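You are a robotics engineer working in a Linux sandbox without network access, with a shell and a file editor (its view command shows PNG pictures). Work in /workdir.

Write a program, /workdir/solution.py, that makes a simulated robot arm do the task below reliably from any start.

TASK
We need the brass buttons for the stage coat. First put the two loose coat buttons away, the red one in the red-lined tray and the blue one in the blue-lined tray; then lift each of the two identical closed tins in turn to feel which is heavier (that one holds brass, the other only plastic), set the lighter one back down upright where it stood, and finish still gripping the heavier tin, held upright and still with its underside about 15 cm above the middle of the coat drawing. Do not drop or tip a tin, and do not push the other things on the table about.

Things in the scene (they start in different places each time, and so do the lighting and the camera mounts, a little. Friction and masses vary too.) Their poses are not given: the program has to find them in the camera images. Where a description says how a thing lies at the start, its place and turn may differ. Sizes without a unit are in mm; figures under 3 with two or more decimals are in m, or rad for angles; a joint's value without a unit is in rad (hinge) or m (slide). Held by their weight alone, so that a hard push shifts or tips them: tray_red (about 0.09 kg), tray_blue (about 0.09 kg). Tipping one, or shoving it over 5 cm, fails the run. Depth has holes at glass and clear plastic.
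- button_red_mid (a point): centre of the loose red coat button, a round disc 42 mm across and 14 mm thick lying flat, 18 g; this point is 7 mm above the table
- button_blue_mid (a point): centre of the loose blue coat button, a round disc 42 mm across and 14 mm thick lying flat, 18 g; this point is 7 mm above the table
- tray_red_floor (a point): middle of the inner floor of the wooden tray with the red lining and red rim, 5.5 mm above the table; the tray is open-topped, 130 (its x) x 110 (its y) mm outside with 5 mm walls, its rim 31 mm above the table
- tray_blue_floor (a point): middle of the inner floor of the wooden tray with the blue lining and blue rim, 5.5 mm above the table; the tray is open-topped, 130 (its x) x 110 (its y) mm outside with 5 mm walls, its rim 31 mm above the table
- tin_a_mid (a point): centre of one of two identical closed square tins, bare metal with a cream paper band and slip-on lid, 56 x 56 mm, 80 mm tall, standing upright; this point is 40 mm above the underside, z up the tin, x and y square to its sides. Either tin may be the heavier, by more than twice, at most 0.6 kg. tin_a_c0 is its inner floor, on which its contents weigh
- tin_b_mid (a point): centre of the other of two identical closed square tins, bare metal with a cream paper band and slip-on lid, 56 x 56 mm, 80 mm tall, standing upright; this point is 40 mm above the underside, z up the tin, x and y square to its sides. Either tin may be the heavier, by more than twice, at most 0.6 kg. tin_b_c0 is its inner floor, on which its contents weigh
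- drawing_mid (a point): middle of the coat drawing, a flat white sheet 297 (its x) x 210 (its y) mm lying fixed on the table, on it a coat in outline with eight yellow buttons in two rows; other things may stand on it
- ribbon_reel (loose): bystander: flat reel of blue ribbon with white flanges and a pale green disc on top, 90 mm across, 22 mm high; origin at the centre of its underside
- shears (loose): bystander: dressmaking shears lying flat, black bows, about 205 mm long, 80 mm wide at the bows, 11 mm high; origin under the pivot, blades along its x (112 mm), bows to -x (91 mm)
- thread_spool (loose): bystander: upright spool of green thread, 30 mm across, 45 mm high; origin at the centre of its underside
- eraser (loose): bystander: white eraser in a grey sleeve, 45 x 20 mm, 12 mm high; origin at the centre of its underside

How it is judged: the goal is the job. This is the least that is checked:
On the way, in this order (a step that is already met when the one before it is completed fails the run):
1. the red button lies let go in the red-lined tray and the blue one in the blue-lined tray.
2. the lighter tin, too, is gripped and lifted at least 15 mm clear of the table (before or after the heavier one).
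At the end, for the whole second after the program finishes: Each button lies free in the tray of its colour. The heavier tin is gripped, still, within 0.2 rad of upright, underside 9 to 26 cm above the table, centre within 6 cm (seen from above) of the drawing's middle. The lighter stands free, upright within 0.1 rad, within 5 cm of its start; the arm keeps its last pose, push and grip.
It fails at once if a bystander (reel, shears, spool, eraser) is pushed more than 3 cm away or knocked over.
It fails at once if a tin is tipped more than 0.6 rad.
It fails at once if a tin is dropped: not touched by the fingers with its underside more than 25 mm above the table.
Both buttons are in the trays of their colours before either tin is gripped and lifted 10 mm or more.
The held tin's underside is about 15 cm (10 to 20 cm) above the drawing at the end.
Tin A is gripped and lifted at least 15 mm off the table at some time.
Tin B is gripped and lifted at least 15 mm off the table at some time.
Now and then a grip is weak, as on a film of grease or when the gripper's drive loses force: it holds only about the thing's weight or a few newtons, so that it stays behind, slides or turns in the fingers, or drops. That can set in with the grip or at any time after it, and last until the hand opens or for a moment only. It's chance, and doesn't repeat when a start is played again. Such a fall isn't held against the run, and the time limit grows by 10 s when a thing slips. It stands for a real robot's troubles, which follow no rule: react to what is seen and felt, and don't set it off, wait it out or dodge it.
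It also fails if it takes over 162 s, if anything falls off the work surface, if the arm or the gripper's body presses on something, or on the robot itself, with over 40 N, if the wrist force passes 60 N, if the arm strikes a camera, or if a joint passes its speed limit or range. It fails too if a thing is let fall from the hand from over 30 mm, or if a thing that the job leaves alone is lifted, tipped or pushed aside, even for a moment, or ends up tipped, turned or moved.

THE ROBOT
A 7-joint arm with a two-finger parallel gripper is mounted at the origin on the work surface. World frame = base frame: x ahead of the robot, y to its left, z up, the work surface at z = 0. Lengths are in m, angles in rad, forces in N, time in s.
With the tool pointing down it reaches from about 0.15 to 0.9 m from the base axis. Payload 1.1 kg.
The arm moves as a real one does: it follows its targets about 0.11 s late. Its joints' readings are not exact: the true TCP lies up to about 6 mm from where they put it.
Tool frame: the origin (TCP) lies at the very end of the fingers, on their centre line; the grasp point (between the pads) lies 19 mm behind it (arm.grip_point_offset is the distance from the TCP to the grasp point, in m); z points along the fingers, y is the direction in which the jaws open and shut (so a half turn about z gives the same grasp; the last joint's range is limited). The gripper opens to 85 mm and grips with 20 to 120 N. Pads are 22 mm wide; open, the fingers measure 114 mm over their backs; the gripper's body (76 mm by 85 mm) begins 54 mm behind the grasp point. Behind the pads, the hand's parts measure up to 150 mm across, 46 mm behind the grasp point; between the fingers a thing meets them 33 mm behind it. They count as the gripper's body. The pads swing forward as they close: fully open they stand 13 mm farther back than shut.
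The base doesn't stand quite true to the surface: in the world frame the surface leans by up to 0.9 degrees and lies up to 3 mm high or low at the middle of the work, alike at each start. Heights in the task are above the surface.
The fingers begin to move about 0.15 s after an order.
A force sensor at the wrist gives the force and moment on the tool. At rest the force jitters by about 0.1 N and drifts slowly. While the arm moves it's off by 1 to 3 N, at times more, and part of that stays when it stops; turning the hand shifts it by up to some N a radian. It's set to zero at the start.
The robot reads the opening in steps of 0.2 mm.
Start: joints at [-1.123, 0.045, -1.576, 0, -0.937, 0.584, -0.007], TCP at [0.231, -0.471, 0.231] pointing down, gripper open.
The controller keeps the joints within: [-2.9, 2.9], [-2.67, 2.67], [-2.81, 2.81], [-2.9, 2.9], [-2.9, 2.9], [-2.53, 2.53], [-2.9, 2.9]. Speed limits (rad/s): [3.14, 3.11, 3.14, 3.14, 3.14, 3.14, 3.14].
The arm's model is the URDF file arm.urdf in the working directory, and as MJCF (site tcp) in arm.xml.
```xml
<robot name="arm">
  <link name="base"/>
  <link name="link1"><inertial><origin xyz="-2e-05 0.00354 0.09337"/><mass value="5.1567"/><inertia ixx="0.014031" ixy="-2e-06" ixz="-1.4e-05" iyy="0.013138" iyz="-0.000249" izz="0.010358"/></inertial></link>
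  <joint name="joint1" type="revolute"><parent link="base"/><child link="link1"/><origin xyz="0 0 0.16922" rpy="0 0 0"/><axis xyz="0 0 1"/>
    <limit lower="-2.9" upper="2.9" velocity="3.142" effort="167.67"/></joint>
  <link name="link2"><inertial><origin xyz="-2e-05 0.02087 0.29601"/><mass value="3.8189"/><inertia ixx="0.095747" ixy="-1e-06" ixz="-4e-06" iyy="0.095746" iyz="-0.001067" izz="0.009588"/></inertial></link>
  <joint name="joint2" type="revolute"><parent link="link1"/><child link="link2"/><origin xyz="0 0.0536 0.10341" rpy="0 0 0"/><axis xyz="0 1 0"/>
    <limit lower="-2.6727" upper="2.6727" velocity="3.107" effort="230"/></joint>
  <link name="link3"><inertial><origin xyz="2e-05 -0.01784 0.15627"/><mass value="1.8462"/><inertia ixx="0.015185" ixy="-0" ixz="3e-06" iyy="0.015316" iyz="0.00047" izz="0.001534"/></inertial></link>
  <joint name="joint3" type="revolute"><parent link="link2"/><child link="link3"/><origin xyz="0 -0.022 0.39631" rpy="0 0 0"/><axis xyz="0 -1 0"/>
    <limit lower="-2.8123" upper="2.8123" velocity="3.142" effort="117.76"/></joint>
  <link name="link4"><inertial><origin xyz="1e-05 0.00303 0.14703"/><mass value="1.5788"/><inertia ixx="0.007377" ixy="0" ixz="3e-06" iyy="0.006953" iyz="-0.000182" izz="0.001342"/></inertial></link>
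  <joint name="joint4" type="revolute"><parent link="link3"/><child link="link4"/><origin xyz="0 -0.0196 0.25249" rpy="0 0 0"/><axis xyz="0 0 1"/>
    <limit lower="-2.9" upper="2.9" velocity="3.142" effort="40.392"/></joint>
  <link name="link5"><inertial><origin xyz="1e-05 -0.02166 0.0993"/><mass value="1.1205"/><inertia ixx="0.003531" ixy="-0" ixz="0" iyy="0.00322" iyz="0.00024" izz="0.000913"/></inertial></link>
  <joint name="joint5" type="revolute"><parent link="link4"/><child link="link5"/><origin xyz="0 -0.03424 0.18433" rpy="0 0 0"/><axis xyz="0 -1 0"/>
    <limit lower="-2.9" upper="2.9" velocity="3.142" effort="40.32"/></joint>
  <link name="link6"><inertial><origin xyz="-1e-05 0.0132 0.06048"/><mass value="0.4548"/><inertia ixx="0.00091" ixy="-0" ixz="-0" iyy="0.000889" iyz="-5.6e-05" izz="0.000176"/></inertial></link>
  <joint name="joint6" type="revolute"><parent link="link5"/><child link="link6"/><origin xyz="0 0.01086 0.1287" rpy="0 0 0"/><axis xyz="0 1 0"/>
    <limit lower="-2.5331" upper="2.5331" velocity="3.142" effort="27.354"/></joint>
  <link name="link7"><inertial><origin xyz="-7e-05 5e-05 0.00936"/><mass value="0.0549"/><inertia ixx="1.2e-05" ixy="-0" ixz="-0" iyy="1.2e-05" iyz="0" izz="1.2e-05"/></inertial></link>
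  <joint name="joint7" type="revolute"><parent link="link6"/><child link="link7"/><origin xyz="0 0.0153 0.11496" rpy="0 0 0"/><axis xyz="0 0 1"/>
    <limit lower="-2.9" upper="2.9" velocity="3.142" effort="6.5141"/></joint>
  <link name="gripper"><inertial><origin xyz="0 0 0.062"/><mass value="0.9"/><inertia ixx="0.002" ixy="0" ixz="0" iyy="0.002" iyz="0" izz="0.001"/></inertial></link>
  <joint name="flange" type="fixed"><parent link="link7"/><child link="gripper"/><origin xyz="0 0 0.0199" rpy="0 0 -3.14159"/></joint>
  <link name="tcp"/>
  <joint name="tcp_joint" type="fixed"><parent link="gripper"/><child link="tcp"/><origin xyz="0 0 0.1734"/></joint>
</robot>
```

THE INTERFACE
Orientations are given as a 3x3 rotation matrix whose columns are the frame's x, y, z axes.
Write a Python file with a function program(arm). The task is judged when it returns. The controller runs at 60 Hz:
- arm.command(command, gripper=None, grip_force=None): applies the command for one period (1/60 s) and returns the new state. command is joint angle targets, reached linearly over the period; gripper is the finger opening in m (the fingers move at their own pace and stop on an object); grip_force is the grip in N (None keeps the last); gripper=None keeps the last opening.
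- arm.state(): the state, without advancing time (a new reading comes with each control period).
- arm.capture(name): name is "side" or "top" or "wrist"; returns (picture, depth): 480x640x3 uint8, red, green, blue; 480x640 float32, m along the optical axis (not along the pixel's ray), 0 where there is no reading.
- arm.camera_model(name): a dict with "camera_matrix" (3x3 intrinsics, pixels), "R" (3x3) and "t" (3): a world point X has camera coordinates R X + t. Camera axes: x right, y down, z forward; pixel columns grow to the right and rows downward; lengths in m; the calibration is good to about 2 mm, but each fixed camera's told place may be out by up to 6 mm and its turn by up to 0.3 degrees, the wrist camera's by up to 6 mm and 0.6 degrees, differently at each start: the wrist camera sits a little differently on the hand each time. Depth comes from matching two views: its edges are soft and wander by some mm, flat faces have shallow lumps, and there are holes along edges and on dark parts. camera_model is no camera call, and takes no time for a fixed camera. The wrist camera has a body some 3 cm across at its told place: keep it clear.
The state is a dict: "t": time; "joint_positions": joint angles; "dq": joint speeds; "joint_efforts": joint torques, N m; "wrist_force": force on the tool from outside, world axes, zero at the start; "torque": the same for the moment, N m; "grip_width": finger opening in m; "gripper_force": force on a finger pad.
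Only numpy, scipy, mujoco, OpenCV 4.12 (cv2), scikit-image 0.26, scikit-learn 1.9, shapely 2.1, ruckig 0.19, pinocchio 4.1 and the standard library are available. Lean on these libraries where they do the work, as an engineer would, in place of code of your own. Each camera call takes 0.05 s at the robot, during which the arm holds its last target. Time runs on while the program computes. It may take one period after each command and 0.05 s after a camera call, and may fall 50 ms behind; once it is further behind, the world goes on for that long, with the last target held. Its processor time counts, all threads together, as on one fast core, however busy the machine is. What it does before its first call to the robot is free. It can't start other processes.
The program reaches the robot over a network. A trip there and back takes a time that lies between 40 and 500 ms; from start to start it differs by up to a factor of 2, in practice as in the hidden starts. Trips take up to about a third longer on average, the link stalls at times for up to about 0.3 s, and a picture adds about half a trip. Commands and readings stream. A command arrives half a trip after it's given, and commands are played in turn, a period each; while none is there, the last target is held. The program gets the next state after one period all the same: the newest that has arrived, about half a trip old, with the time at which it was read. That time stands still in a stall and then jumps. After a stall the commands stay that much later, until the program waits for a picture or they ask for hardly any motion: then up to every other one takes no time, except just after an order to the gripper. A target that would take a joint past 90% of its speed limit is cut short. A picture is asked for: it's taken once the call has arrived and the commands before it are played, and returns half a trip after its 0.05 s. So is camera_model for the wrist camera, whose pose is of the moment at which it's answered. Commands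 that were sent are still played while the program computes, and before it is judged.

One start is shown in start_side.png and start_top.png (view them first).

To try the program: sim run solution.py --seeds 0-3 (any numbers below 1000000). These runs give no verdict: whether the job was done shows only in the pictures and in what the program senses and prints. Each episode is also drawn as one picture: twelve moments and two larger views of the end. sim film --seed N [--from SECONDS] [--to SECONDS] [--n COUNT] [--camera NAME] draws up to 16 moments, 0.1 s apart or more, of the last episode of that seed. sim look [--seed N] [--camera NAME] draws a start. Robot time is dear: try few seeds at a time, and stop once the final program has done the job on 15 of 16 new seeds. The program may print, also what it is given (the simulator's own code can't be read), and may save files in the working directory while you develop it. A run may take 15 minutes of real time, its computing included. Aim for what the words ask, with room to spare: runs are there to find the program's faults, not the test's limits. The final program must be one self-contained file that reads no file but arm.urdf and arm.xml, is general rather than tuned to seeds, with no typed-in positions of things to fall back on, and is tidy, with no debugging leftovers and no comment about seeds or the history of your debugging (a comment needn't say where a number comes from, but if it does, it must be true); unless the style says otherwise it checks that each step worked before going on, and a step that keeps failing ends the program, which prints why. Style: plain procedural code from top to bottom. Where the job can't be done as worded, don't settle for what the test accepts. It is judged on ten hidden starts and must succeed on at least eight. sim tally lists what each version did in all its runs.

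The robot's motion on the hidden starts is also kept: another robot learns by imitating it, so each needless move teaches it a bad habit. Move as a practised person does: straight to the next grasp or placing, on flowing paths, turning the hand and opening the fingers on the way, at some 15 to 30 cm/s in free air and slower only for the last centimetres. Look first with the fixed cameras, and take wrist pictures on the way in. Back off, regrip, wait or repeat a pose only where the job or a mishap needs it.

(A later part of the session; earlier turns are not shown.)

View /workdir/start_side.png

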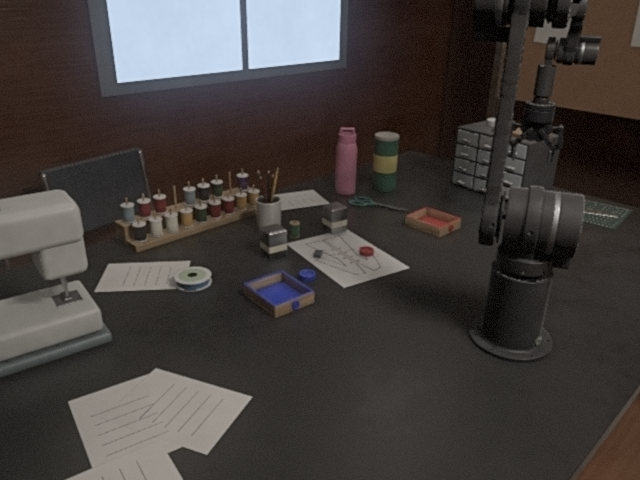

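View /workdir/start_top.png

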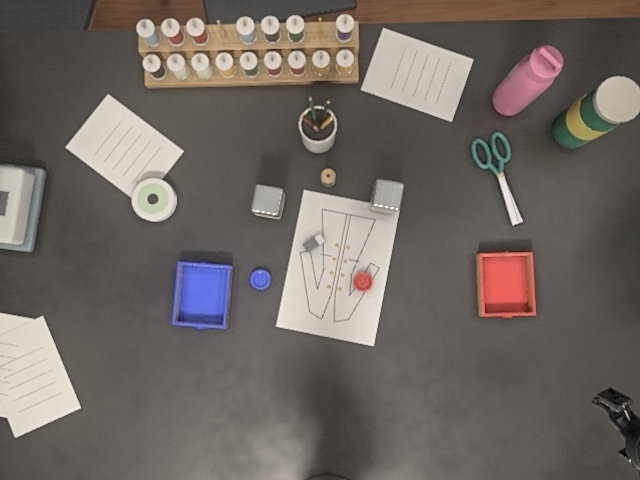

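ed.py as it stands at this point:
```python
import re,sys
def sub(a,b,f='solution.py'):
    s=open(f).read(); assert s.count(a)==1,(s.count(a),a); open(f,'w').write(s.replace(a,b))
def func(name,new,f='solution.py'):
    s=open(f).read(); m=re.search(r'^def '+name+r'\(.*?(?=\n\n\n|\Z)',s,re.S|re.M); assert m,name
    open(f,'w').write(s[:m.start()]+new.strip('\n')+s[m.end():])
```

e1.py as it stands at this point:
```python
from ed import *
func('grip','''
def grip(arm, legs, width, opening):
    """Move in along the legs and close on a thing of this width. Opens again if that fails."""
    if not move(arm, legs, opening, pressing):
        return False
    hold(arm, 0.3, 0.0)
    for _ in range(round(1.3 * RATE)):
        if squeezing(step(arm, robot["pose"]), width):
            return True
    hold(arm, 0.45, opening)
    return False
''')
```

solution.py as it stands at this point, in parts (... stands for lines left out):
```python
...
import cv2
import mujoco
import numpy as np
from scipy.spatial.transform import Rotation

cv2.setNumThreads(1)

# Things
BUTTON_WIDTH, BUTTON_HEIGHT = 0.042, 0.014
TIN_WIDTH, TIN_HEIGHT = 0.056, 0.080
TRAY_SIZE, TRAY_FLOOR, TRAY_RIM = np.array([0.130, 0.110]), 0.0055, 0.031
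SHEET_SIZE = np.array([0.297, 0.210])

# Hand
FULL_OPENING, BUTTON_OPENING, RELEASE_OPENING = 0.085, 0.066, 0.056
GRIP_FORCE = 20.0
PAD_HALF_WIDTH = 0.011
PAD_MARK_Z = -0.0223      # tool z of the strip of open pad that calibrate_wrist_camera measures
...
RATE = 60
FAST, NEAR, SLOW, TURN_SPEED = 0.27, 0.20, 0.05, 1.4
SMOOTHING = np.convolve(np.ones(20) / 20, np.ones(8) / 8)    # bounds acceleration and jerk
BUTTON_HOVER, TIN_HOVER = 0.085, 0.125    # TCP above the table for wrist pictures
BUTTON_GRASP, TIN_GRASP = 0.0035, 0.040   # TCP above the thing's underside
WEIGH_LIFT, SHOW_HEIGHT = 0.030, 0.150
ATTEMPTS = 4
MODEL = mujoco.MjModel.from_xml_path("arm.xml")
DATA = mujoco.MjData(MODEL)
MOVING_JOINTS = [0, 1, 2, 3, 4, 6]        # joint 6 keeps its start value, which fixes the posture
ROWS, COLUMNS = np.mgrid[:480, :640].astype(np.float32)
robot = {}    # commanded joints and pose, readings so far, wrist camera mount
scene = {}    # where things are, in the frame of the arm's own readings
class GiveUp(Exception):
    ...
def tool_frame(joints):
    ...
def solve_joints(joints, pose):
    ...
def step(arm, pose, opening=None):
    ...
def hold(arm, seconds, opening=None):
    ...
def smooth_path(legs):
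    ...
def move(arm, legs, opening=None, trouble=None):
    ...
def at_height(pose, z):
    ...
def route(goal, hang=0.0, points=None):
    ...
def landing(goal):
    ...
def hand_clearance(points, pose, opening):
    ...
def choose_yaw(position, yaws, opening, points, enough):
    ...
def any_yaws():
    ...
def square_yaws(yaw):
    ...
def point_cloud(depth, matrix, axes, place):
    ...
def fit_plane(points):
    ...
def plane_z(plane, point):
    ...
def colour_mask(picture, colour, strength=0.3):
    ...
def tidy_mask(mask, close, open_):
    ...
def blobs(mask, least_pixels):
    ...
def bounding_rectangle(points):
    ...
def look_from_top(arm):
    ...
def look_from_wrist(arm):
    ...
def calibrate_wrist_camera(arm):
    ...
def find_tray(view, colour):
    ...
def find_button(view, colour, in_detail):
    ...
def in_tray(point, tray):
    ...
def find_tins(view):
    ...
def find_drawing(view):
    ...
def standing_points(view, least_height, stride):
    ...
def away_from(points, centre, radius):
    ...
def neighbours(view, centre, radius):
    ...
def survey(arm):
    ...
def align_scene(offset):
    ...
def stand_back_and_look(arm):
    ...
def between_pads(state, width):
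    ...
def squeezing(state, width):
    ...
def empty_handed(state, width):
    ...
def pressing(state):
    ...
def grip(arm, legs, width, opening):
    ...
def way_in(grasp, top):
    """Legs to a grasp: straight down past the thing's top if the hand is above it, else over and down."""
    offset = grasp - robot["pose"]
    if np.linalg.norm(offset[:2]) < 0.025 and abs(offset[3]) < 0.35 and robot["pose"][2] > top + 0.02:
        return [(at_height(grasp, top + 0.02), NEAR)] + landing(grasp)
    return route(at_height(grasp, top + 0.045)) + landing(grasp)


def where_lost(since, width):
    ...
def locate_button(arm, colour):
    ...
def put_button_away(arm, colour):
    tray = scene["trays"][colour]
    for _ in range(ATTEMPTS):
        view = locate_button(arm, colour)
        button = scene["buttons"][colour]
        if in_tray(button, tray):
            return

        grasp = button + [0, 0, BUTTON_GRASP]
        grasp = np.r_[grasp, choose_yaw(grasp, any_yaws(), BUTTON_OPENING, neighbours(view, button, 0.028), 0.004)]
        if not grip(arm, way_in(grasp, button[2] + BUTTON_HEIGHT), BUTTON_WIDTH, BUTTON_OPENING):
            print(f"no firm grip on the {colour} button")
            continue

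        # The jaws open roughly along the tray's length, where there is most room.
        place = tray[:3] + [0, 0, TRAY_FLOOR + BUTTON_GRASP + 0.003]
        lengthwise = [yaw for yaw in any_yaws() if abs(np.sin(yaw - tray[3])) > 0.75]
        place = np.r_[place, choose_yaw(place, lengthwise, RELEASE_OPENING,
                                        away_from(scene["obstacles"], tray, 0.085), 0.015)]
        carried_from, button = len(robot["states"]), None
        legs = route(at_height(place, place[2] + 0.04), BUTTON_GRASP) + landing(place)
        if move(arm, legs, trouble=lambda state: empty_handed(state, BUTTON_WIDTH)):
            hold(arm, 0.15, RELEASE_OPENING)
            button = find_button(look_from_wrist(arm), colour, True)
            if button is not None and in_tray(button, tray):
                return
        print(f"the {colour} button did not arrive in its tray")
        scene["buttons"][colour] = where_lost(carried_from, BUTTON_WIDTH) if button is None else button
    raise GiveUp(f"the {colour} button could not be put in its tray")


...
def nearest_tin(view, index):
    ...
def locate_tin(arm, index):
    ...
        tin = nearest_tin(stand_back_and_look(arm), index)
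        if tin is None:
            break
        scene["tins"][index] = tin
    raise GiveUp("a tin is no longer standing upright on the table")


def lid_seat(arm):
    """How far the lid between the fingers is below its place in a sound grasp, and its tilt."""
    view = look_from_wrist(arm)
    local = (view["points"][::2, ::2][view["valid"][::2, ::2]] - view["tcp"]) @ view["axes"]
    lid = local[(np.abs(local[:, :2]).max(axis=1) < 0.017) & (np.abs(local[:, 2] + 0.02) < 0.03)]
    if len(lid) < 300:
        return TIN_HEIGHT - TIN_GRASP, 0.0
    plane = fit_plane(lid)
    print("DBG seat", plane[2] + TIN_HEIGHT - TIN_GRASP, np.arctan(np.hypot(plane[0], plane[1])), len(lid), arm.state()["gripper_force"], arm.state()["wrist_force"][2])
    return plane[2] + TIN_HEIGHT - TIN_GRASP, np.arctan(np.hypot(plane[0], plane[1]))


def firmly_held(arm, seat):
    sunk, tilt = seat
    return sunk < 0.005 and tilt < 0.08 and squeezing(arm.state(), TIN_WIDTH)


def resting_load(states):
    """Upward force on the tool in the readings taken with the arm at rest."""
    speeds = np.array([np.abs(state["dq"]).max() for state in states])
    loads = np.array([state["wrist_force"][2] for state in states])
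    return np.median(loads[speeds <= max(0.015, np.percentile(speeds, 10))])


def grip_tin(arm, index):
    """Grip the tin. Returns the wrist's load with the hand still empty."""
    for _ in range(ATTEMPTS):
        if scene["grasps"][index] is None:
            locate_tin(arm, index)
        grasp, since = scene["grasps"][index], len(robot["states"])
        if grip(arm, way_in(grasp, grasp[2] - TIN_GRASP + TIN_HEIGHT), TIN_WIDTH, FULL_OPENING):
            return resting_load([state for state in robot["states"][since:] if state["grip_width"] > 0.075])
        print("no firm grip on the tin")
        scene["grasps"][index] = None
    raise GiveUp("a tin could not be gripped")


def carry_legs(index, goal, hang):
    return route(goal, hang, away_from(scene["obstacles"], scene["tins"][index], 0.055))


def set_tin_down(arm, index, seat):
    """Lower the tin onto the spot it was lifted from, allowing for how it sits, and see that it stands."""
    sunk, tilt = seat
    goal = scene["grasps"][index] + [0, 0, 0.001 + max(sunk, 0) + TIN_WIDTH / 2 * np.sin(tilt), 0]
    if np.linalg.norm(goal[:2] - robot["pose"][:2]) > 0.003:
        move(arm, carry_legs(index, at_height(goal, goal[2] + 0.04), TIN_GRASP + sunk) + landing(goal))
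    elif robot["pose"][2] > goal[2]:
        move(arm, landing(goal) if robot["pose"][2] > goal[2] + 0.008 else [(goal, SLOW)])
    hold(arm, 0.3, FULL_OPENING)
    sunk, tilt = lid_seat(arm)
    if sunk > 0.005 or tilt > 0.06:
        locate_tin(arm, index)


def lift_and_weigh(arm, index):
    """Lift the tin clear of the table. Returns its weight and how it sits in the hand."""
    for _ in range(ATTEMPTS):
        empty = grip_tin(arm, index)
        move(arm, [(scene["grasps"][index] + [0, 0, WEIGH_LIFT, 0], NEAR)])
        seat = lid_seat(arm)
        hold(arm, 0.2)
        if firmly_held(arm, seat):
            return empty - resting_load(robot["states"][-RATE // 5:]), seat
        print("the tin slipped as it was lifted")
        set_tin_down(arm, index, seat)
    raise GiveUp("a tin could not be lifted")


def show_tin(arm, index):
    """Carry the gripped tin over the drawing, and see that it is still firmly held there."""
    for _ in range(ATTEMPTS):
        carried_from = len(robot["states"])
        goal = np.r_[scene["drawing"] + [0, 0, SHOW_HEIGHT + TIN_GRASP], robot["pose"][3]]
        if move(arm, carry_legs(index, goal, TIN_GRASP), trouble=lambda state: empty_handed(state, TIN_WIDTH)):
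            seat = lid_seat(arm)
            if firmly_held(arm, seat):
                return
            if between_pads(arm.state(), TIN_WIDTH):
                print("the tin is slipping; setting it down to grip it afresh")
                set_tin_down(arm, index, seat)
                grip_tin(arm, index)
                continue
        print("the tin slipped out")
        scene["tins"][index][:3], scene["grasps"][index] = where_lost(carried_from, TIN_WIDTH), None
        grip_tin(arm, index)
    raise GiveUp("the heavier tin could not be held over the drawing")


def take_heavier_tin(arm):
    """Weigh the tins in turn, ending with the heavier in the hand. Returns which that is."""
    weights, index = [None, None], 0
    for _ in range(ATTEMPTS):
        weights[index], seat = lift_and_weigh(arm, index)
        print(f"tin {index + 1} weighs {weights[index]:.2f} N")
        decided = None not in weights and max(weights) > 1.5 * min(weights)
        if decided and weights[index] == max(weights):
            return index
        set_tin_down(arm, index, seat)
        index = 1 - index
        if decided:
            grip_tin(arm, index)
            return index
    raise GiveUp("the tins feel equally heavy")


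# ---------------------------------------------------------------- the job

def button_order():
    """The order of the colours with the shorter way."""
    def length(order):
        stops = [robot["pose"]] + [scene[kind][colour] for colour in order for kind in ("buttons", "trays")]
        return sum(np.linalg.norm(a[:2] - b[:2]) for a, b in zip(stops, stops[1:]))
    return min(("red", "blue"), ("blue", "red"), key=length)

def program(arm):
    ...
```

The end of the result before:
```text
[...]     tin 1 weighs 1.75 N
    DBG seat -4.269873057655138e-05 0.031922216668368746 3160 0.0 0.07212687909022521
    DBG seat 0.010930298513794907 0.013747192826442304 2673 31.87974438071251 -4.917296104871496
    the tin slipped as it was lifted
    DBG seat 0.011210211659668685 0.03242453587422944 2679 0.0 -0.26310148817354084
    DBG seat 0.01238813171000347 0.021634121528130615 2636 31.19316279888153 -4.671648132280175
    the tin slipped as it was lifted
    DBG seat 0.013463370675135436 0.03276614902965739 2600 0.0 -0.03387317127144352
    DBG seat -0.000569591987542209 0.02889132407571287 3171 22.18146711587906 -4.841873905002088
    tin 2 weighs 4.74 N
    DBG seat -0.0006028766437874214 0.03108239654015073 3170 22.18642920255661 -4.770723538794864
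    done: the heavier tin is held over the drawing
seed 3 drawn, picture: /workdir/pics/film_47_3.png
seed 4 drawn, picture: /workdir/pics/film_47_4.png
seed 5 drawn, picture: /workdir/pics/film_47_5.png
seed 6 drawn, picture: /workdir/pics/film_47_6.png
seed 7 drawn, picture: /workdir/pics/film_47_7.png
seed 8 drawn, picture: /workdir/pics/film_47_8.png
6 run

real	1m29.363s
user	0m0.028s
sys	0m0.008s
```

```bash
cd /workdir; python show.py 11233; cp m.png m2.png; python show.py 11230; python rep.py 9315 11230 11233
```

View /workdir/m2.png

View /workdir/m.png

```text
9315 offset [ -5.1   7.5 -15.7]
  t=5.1 w=66 lag=0.7 h=101.6 dplane=-0.1 blue [  -5.3    7.6 -101.4] clr 85
  t=11.1 w=56 lag=0.3 h=10.1 dplane=2.1 blue [-2.7  2.8 -4.5] rimgap -6
  t=13.5 w=66 lag=0.6 h=82.8 dplane=2.4 red [  0.9  -5.3 -82.8] clr 21
  t=19.8 w=56 lag=0.3 h=12.4 dplane=-0.3 red [-2.2  1.4 -6.8] rimgap -5
  t=22.8 w=85 lag=0.7 h=124.6 dplane=0.7 tin [   1.2   -1.9 -124.6] 3.2
  t=26.4 w=55 lag=0.3 h=70.1 dplane=0.3
  t=28.5 w=85 lag=0.7 h=54.8 dplane=0.4
  t=30.4 w=85 lag=1.2 h=124.5 dplane=0.2 tin [  -0.6    0.9 -124.4] -0.3
  t=34.1 w=56 lag=0.2 h=69.7 dplane=0.3
  t=36.4 w=85 lag=0.4 h=41.7 dplane=0.4
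  t=39.4 w=85 lag=0.4 h=124.9 dplane=0.3 tin [   3.4   -2.9 -125. ] 3.1
  t=42.9 w=55 lag=0.2 h=68.6 dplane=1.8
  t=45.5 w=55 lag=0.7 h=191.4 dplane=-0.7
11230 offset [-2.9  4.4  5. ]
  t=4.7 w=66 lag=0.5 h=80.6 dplane=-0.1 blue [ -2.6   4.5 -80.4] clr 50
  t=10.1 w=56 lag=0.2 h=13.9 dplane=-1.8 blue [-2.2  2.4 -8.3] rimgap -6
  t=12.7 w=66 lag=0.9 h=85.7 dplane=-0.6 red [ -2.5  -4.8 -85.6] clr 89
  t=18.2 w=56 lag=0.3 h=13.6 dplane=-1.4 red [-1.8  1.6 -8.1] rimgap -11
  t=20.6 w=85 lag=0.9 h=126.2 dplane=-1.0 tin [  -1.8    3.6 -126.1] -2.7
  t=23.7 w=56 lag=0.2 h=70.2 dplane=-1.3
  t=25.7 w=85 lag=0.7 h=42.5 dplane=-1.1
  t=28.3 w=85 lag=0.5 h=127.1 dplane=-1.8 tin [  -2.4    1.8 -127. ] 14.9
  t=31.4 w=56 lag=0.1 h=70.1 dplane=-1.9
  t=33.4 w=85 lag=0.3 h=42.9 dplane=-2.2
  t=39.5 w=85 lag=0.3 h=125.6 dplane=-0.7 tin [   3.7   -3.3 -125.7] 0.7
  t=43.3 w=56 lag=0.6 h=190.8 dplane=-1.3
11233 offset [-5.5  2.7 -8.4]
  t=5.7 w=66 lag=0.4 h=93.8 dplane=-0.1 blue [ -5.3   2.9 -93.6] clr 52
  t=10.9 w=56 lag=0.1 h=12.8 dplane=-0.7 blue [-3.4  2.5 -7.1] rimgap -5
  t=14.2 w=66 lag=0.5 h=85.6 dplane=-0.6 red [ -0.9  -2.6 -85.6] clr 18
  t=19.6 w=56 lag=0.1 h=13.1 dplane=-1.1 red [-2.7  2.1 -7.5] rimgap -5
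  t=22.6 w=85 lag=0.8 h=126.8 dplane=-1.5 tin [   1.     2.7 -126.9] 0.4
  t=26.1 w=56 lag=0.2 h=68.9 dplane=-0.6
  t=28.2 w=85 lag=0.4 h=40.9 dplane=-0.4
  t=31.1 w=85 lag=0.7 h=126.7 dplane=-1.5 tin [  -0.9    3.1 -126.7] -1.7
  t=34.5 w=55 lag=0.4 h=69.3 dplane=-1.0
  t=36.7 w=85 lag=0.4 h=52.3 dplane=-1.4
  t=38.5 w=85 lag=0.6 h=123.8 dplane=-0.8 tin [   0.     0.2 -123.8] -0.5
  t=42.2 w=55 lag=0.4 h=69.8 dplane=-1.0
  t=44.4 w=85 lag=0.9 h=54.5 dplane=-0.7
  t=46.2 w=85 lag=0.5 h=124.3 dplane=-0.5 tin [  -0.3   -1.2 -124.3] -0.3
  t=49.7 w=56 lag=0.3 h=70.3 dplane=-1.0
  t=52.3 w=56 lag=0.8 h=192.3 dplane=-1.6
```

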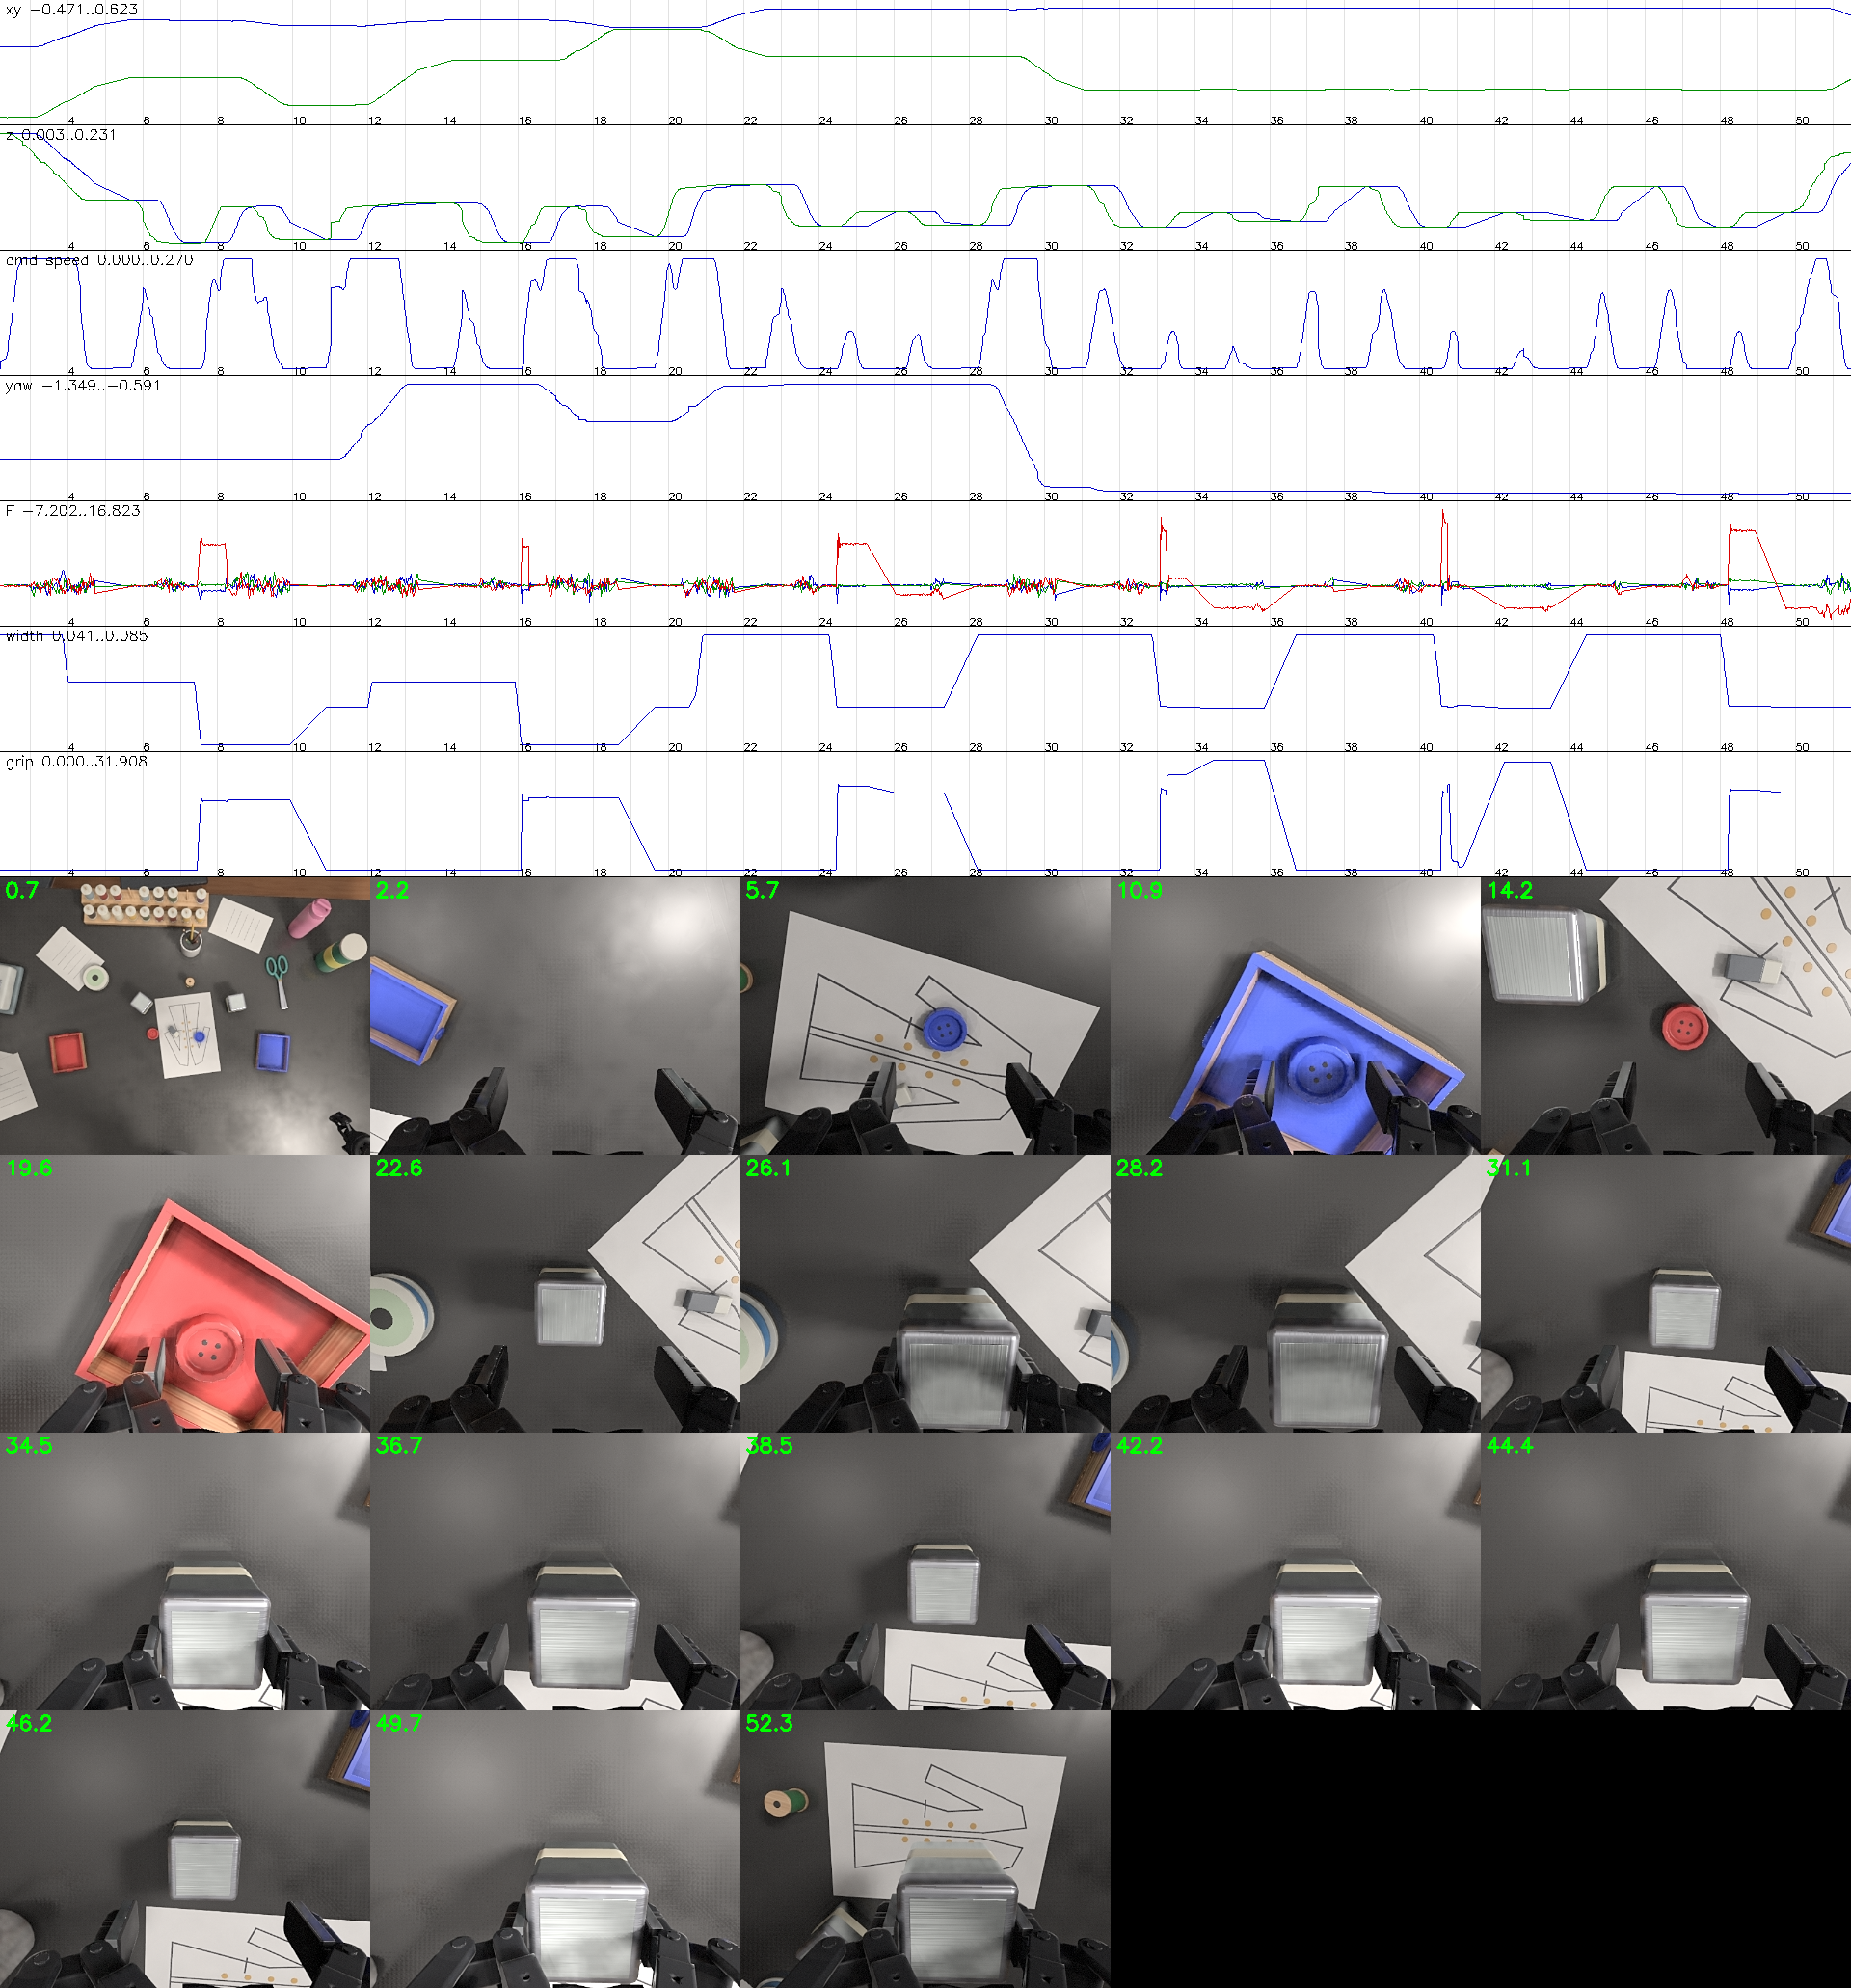

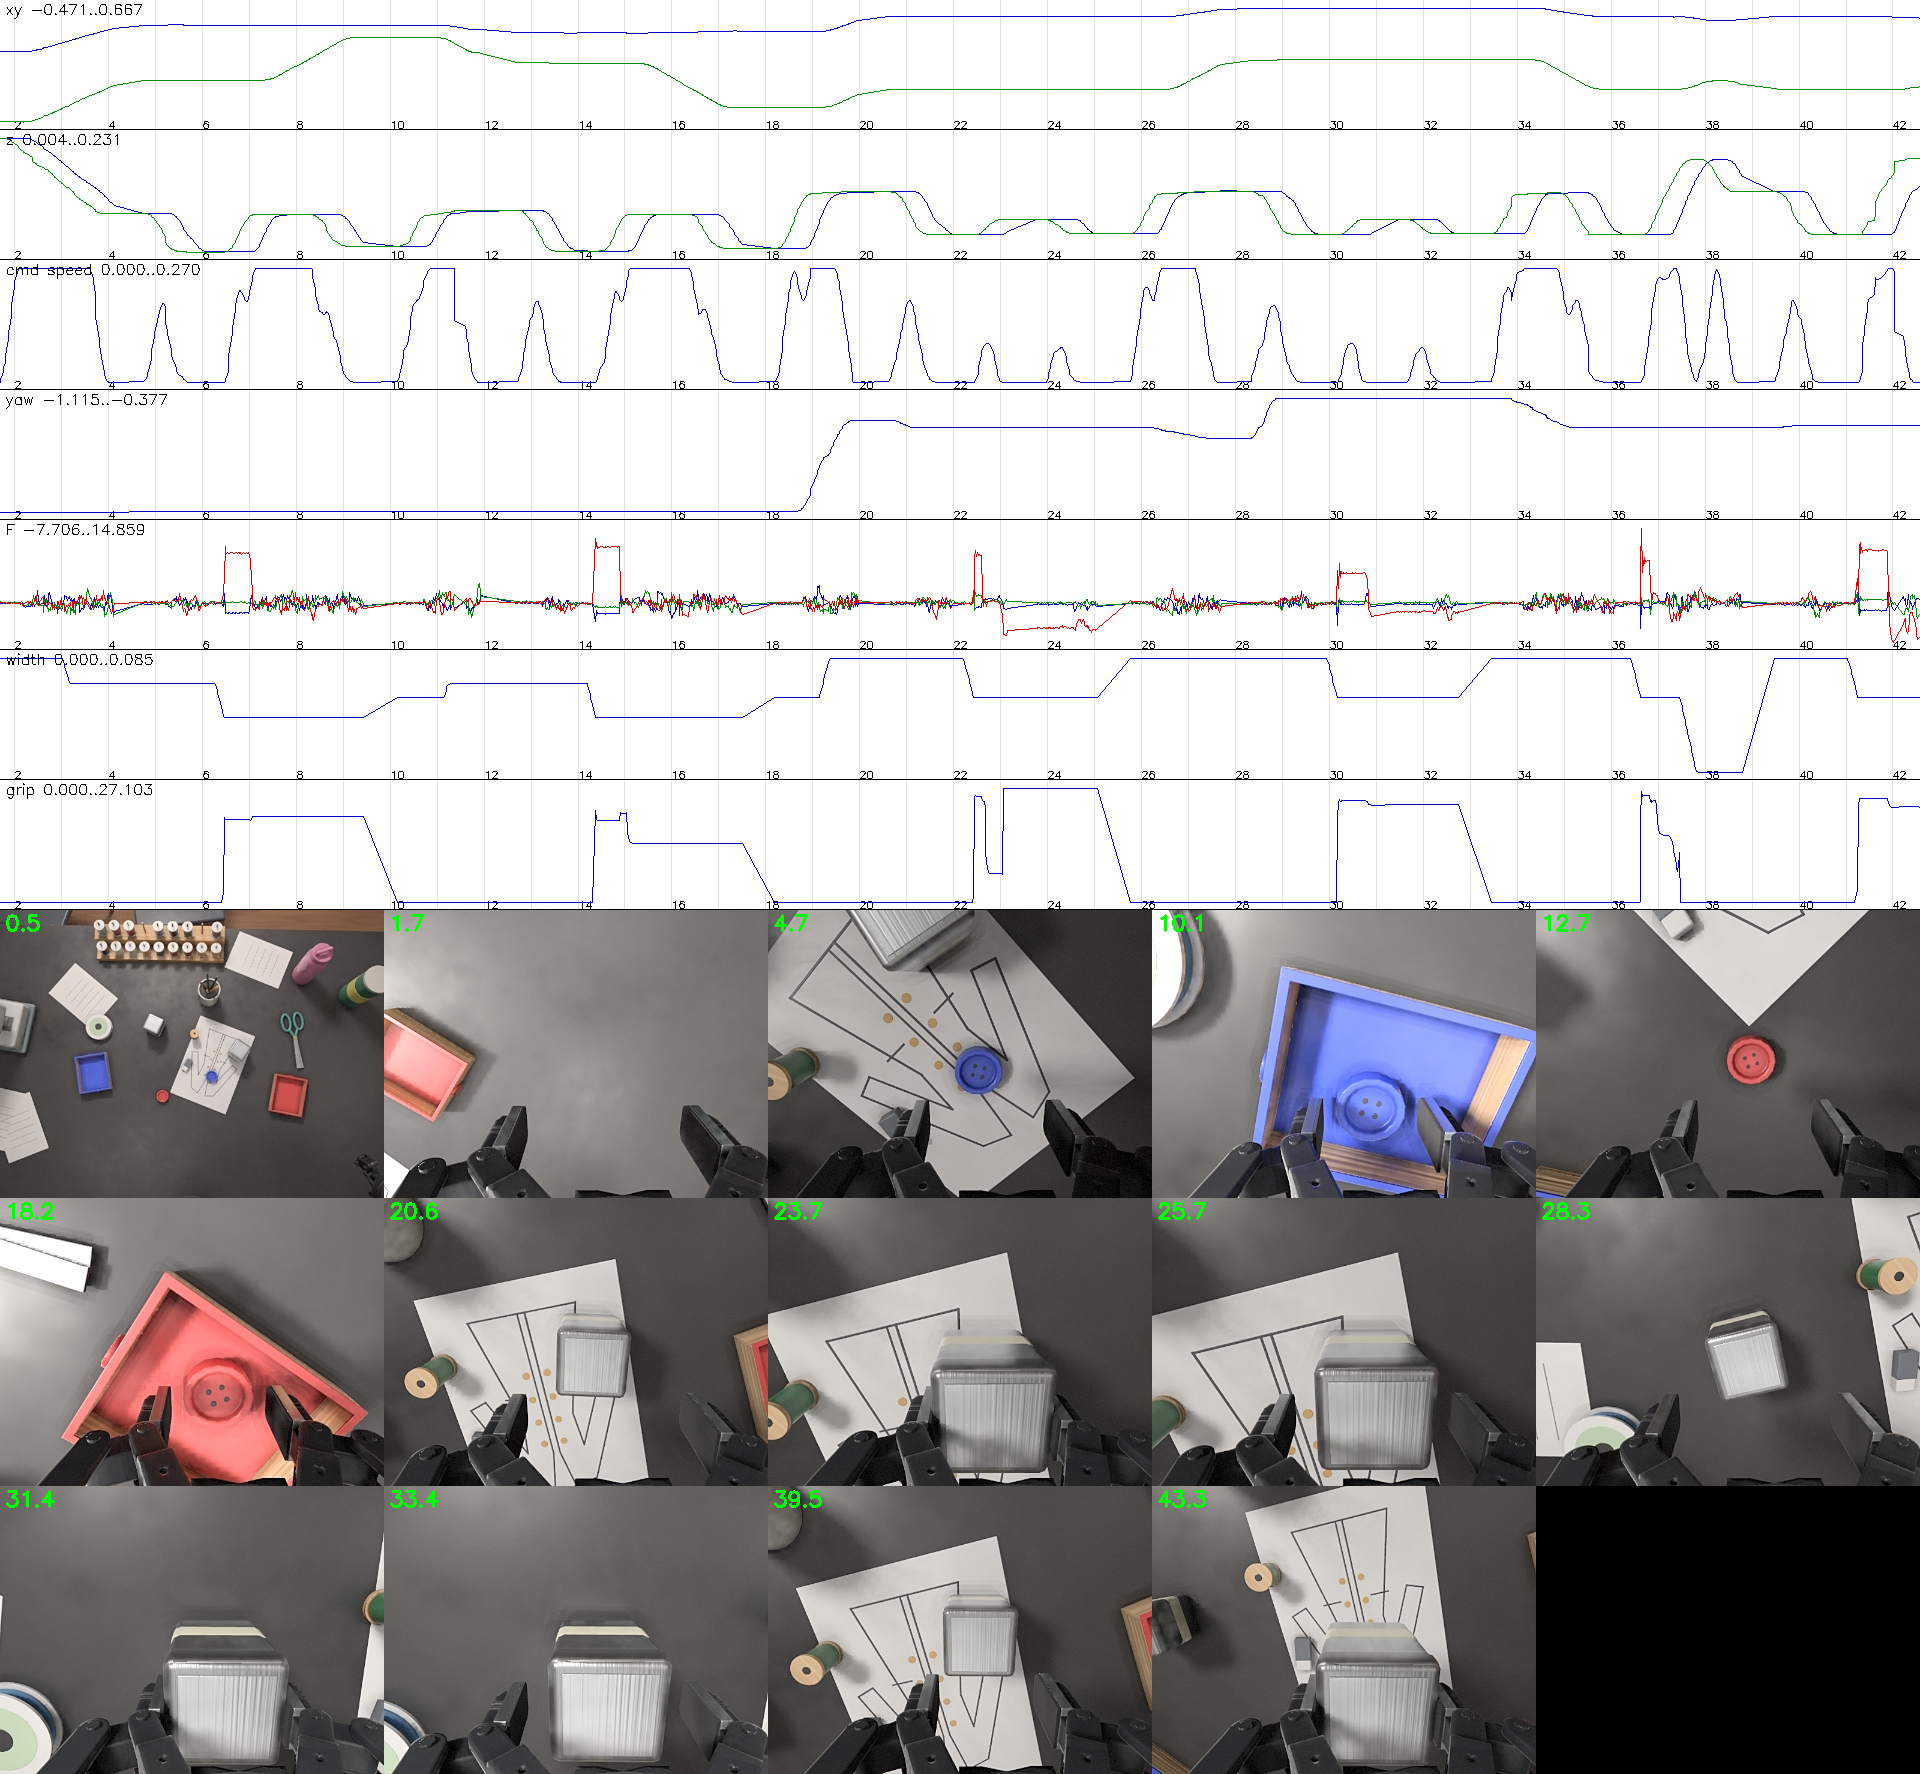

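```bash
cd /workdir; cat > e1.py <<'E'
from ed import *
s=open('solution.py').read()
a=s.index('def lid_seat'); b=s.index('def take_heavier_tin')
s=s[:a]+'''def lid_seat(arm):
    """How far the lid between the fingers is below its place in a fresh grasp, and its tilt."""
    view = look_from_wrist(arm)
    local = (view["points"][::2, ::2][view["valid"][::2, ::2]] - view["tcp"]) @ view["axes"]
    lid = local[(np.abs(local[:, :2]).max(axis=1) < 0.017) & (np.abs(local[:, 2] + 0.02) < 0.03)]
    if len(lid) < 300:
        return TIN_HEIGHT - TIN_GRASP, 0.0
    plane = fit_plane(lid)
    return plane[2] + TIN_HEIGHT - TIN_GRASP, np.arctan(np.hypot(plane[0], plane[1]))


def resting_load(states):
    """Upward force on the tool in the readings taken with the arm at rest."""
    speeds = np.array([np.abs(state["dq"]).max() for state in states])
    loads = np.array([state["wrist_force"][2] for state in states])
    return np.median(loads[speeds <= max(0.015, np.percentile(speeds, 10))])


def grip_tin(arm, index):
    """Grip the tin. Returns the wrist's load with the hand still empty."""
    for _ in range(ATTEMPTS):
        if scene["grasps"][index] is None:
            locate_tin(arm, index)
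        grasp, since = scene["grasps"][index], len(robot["states"])
        if grip(arm, way_in(grasp, grasp[2] - TIN_GRASP + TIN_HEIGHT), TIN_WIDTH, FULL_OPENING):
            robot["seat"], robot["gripped_at"] = (0.0, 0.0), len(robot["states"]) - 1
            return resting_load([state for state in robot["states"][since:] if state["grip_width"] > 0.075])
        print("no firm grip on the tin")
        scene["grasps"][index] = None
    raise GiveUp("a tin could not be gripped")


def tin_route(index, goal):
    """Legs that keep the held tin's underside clear of the other things."""
    return route(goal, TIN_GRASP + robot["seat"][0], away_from(scene["obstacles"], scene["tins"][index], 0.055))


def hold_tin_at(arm, index, underside):
    """Bring the tin's underside to a point, making up for a short slide. False if the grip is unsound."""
    for _ in range(3):
        sunk_before = max(robot["seat"][0], 0.0)
        goal = np.r_[underside + [0, 0, TIN_GRASP + sunk_before], robot["pose"][3]]
        arrived = move(arm, tin_route(index, goal), trouble=lambda state: not squeezing(state, TIN_WIDTH))
        robot["seat"] = sunk, tilt = lid_seat(arm)
        if sunk > 0.018 or tilt > 0.08 or not squeezing(arm.state(), TIN_WIDTH):
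            break
        if arrived and sunk - sunk_before < 0.004:
            return True
        print(f"the grip gave way for a moment; the tin has sunk {1000 * sunk:.0f} mm")
    print("the tin is slipping")
    return False


def set_tin_down(arm, index):
    """Lower the tin onto the spot it was lifted from, allowing for how it sits, and see that it stands."""
    grasp, (sunk, tilt) = scene["grasps"][index], robot["seat"]
    goal = grasp + [0, 0, 0.001 + max(sunk, 0.0) + TIN_WIDTH / 2 * np.sin(tilt), 0]
    if np.linalg.norm(goal[:2] - robot["pose"][:2]) > 0.003:
        legs = tin_route(index, at_height(goal, goal[2] + 0.04)) + landing(goal)
    else:
        legs = landing(at_height(goal, min(goal[2], robot["pose"][2])), robot["pose"][2])
    if between_pads(arm.state(), TIN_WIDTH) and move(arm, legs, trouble=lambda state: empty_handed(state, TIN_WIDTH)):
        hold(arm, 0.25, FULL_OPENING)
        sunk, tilt = lid_seat(arm)
        if abs(robot["pose"][2] - sunk - grasp[2]) < 0.005 and tilt < 0.06:
            return
    else:
        print("the tin slipped out")
        scene["tins"][index][:3] = where_lost(robot["gripped_at"], TIN_WIDTH)
    locate_tin(arm, index)


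def lift_and_weigh(arm, index):
    """Lift the tin clear of the table and return its weight."""
    for _ in range(ATTEMPTS):
        empty = grip_tin(arm, index)
        if hold_tin_at(arm, index, scene["tins"][index][:3] + [0, 0, WEIGH_LIFT]):
            hold(arm, 0.2)
            if squeezing(arm.state(), TIN_WIDTH):
                return empty - resting_load(robot["states"][-RATE // 5:])
        set_tin_down(arm, index)
    raise GiveUp("a tin could not be lifted")


'''+s[b:]
s=s.replace('weights[index], seat = lift','weights[index] = lift').replace('        set_tin_down(arm, index, seat)\n        index','        set_tin_down(arm, index)\n        index')
s=s.replace('''    raise GiveUp("the tins feel equally heavy")
''','''    raise GiveUp("the tins feel equally heavy")


def show_tin(arm, index):
    """Carry the gripped tin over the drawing; if it slips, set it down and grip it afresh."""
    for _ in range(ATTEMPTS):
        if hold_tin_at(arm, index, scene["drawing"] + [0, 0, SHOW_HEIGHT]):
            return
        set_tin_down(arm, index)
        grip_tin(arm, index)
    raise GiveUp("the heavier tin could not be held over the drawing")
''')
s=s.replace('TRAY_FLOOR + BUTTON_GRASP + 0.003','TRAY_FLOOR + BUTTON_GRASP + 0.004').replace('TRAY_SIZE, TRAY_FLOOR, TRAY_RIM = np.array([0.130, 0.110]), 0.0055, 0.031','TRAY_SIZE, TRAY_FLOOR = np.array([0.130, 0.110]), 0.0055')
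open('solution.py','w').write(s)
func('landing','''
def landing(goal, from_z=np.inf):
    """Legs straight down to the goal, slow at the last."""
    return [(at_height(goal, min(goal[2] + 0.008, from_z)), NEAR), (goal, SLOW)]
''')
sub('''    offset = grasp - robot["pose"]
''','''    offset = grasp - robot["pose"]
    if np.linalg.norm(offset[:2]) < 0.001 and abs(offset[3]) < 0.01:
        return landing(grasp, robot["pose"][2])
''')
sub('''< 0.15]
    bearing''','''< 0.15]
    points[points[:, 2] > 0.105, 2] += 0.06    # depth misses the thin tips of tall things, such as pencils
    bearing''')
E
python e1.py; cat solution.py spy.py > dev.py; time sim run dev.py --seeds 100-107
```

```text
seed 100: ran (38.44 s, 0.14 s of it while the program computed)
  peaks (forces smoothed over 0.04 s; joint_speed as a share of its limit): {'wrist_N': 12.96, 'joint_speed': 0.26}
  printed:
    LOG logs/16529.pkl
    the blue button lies in its tray
    the red button lies in its tray
    tin 1 weighs 2.28 N
    tin 2 weighs 4.97 N
    done: the heavier tin is held over the drawing
seed 101: ran (45.98 s, 0.23 s of it while the program computed)
  peaks (forces smoothed over 0.04 s; joint_speed as a share of its limit): {'wrist_N': 12.31, 'joint_speed': 0.19}
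  printed:
    LOG logs/16533.pkl
    the red button did not arrive in its tray
    the red button lies in its tray
    the blue button lies in its tray
    the grip gave way for a moment; the tin has sunk 3 mm
    tin 1 weighs 2.09 N
    tin 2 weighs 5.70 N
    done: the heavier tin is held over the drawing
seed 102: ran (40.13 s, 0.2 s of it while the program computed)
  peaks (forces smoothed over 0.04 s; joint_speed as a share of its limit): {'wrist_N': 12.58, 'joint_speed': 0.21}
  printed:
    LOG logs/16532.pkl
    the red button lies in its tray
    the blue button lies in its tray
    tin 1 weighs 5.79 N
    tin 2 weighs 1.78 N
    done: the heavier tin is held over the drawing
seed 103: ran (40.64 s, 0.21 s of it while the program computed)
  peaks (forces smoothed over 0.04 s; joint_speed as a share of its limit): {'wrist_N': 10.38, 'joint_speed': 0.32}
  printed:
    LOG logs/16531.pkl
    the blue button lies in its tray
    the red button lies in its tray
    tin 1 weighs 1.99 N
    tin 2 weighs 5.03 N
    done: the heavier tin is held over the drawing
seed 104: ran (40.64 s, 0.22 s of it while the program computed)
  peaks (forces smoothed over 0.04 s; joint_speed as a share of its limit): {'wrist_N': 12.59, 'joint_speed': 0.22}
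  printed:
    LOG logs/19176.pkl
    the blue button lies in its tray
    the red button lies in its tray
    tin 1 weighs 4.87 N
    tin 2 weighs 1.97 N
    the grip gave way for a moment; the tin has sunk 7 mm
    done: the heavier tin is held over the drawing
seed 105: ran (37.17 s, 0.19 s of it while the program computed)
  peaks (forces smoothed over 0.04 s; joint_speed as a share of its limit): {'wrist_N': 13.56, 'joint_speed': 0.21}
  printed:
    LOG logs/19265.pkl
    the red button lies in its tray
    the blue button lies in its tray
    tin 1 weighs 2.10 N
    tin 2 weighs 5.17 N
    done: the heavier tin is held over the drawing
seed 106: ran (44.54 s, 0.2 s of it while the program computed)
  peaks (forces smoothed over 0.04 s; joint_speed as a share of its limit): {'wrist_N': 12.02, 'joint_speed': 0.24}
  printed:
    LOG logs/19306.pkl
    the red button lies in its tray
    the blue button lies in its tray
    tin 1 weighs 4.97 N
    tin 2 weighs 1.87 N
    done: the heavier tin is held over the drawing
seed 107: ran (43.34 s, 0.18 s of it while the program computed)
  peaks (forces smoothed over 0.04 s; joint_speed as a share of its limit): {'wrist_N': 11.41, 'joint_speed': 0.22}
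  printed:
    LOG logs/19748.pkl
    the blue button lies in its tray
    the red button lies in its tray
    tin 1 weighs 5.00 N
    tin 2 weighs 1.71 N
    done: the heavier tin is held over the drawing
seed 100 drawn, picture: /workdir/pics/film_55_100.png
seed 101 drawn, picture: /workdir/pics/film_55_101.png
seed 102 drawn, picture: /workdir/pics/film_55_102.png
seed 103 drawn, picture: /workdir/pics/film_55_103.png
seed 104 drawn, picture: /workdir/pics/film_55_104.png
seed 105 drawn, picture: /workdir/pics/film_55_105.png
seed 106 drawn, picture: /workdir/pics/film_55_106.png
seed 107 drawn, picture: /workdir/pics/film_55_107.png
8 run

real	1m10.350s
user	0m0.020s
sys	0m0.006s
```

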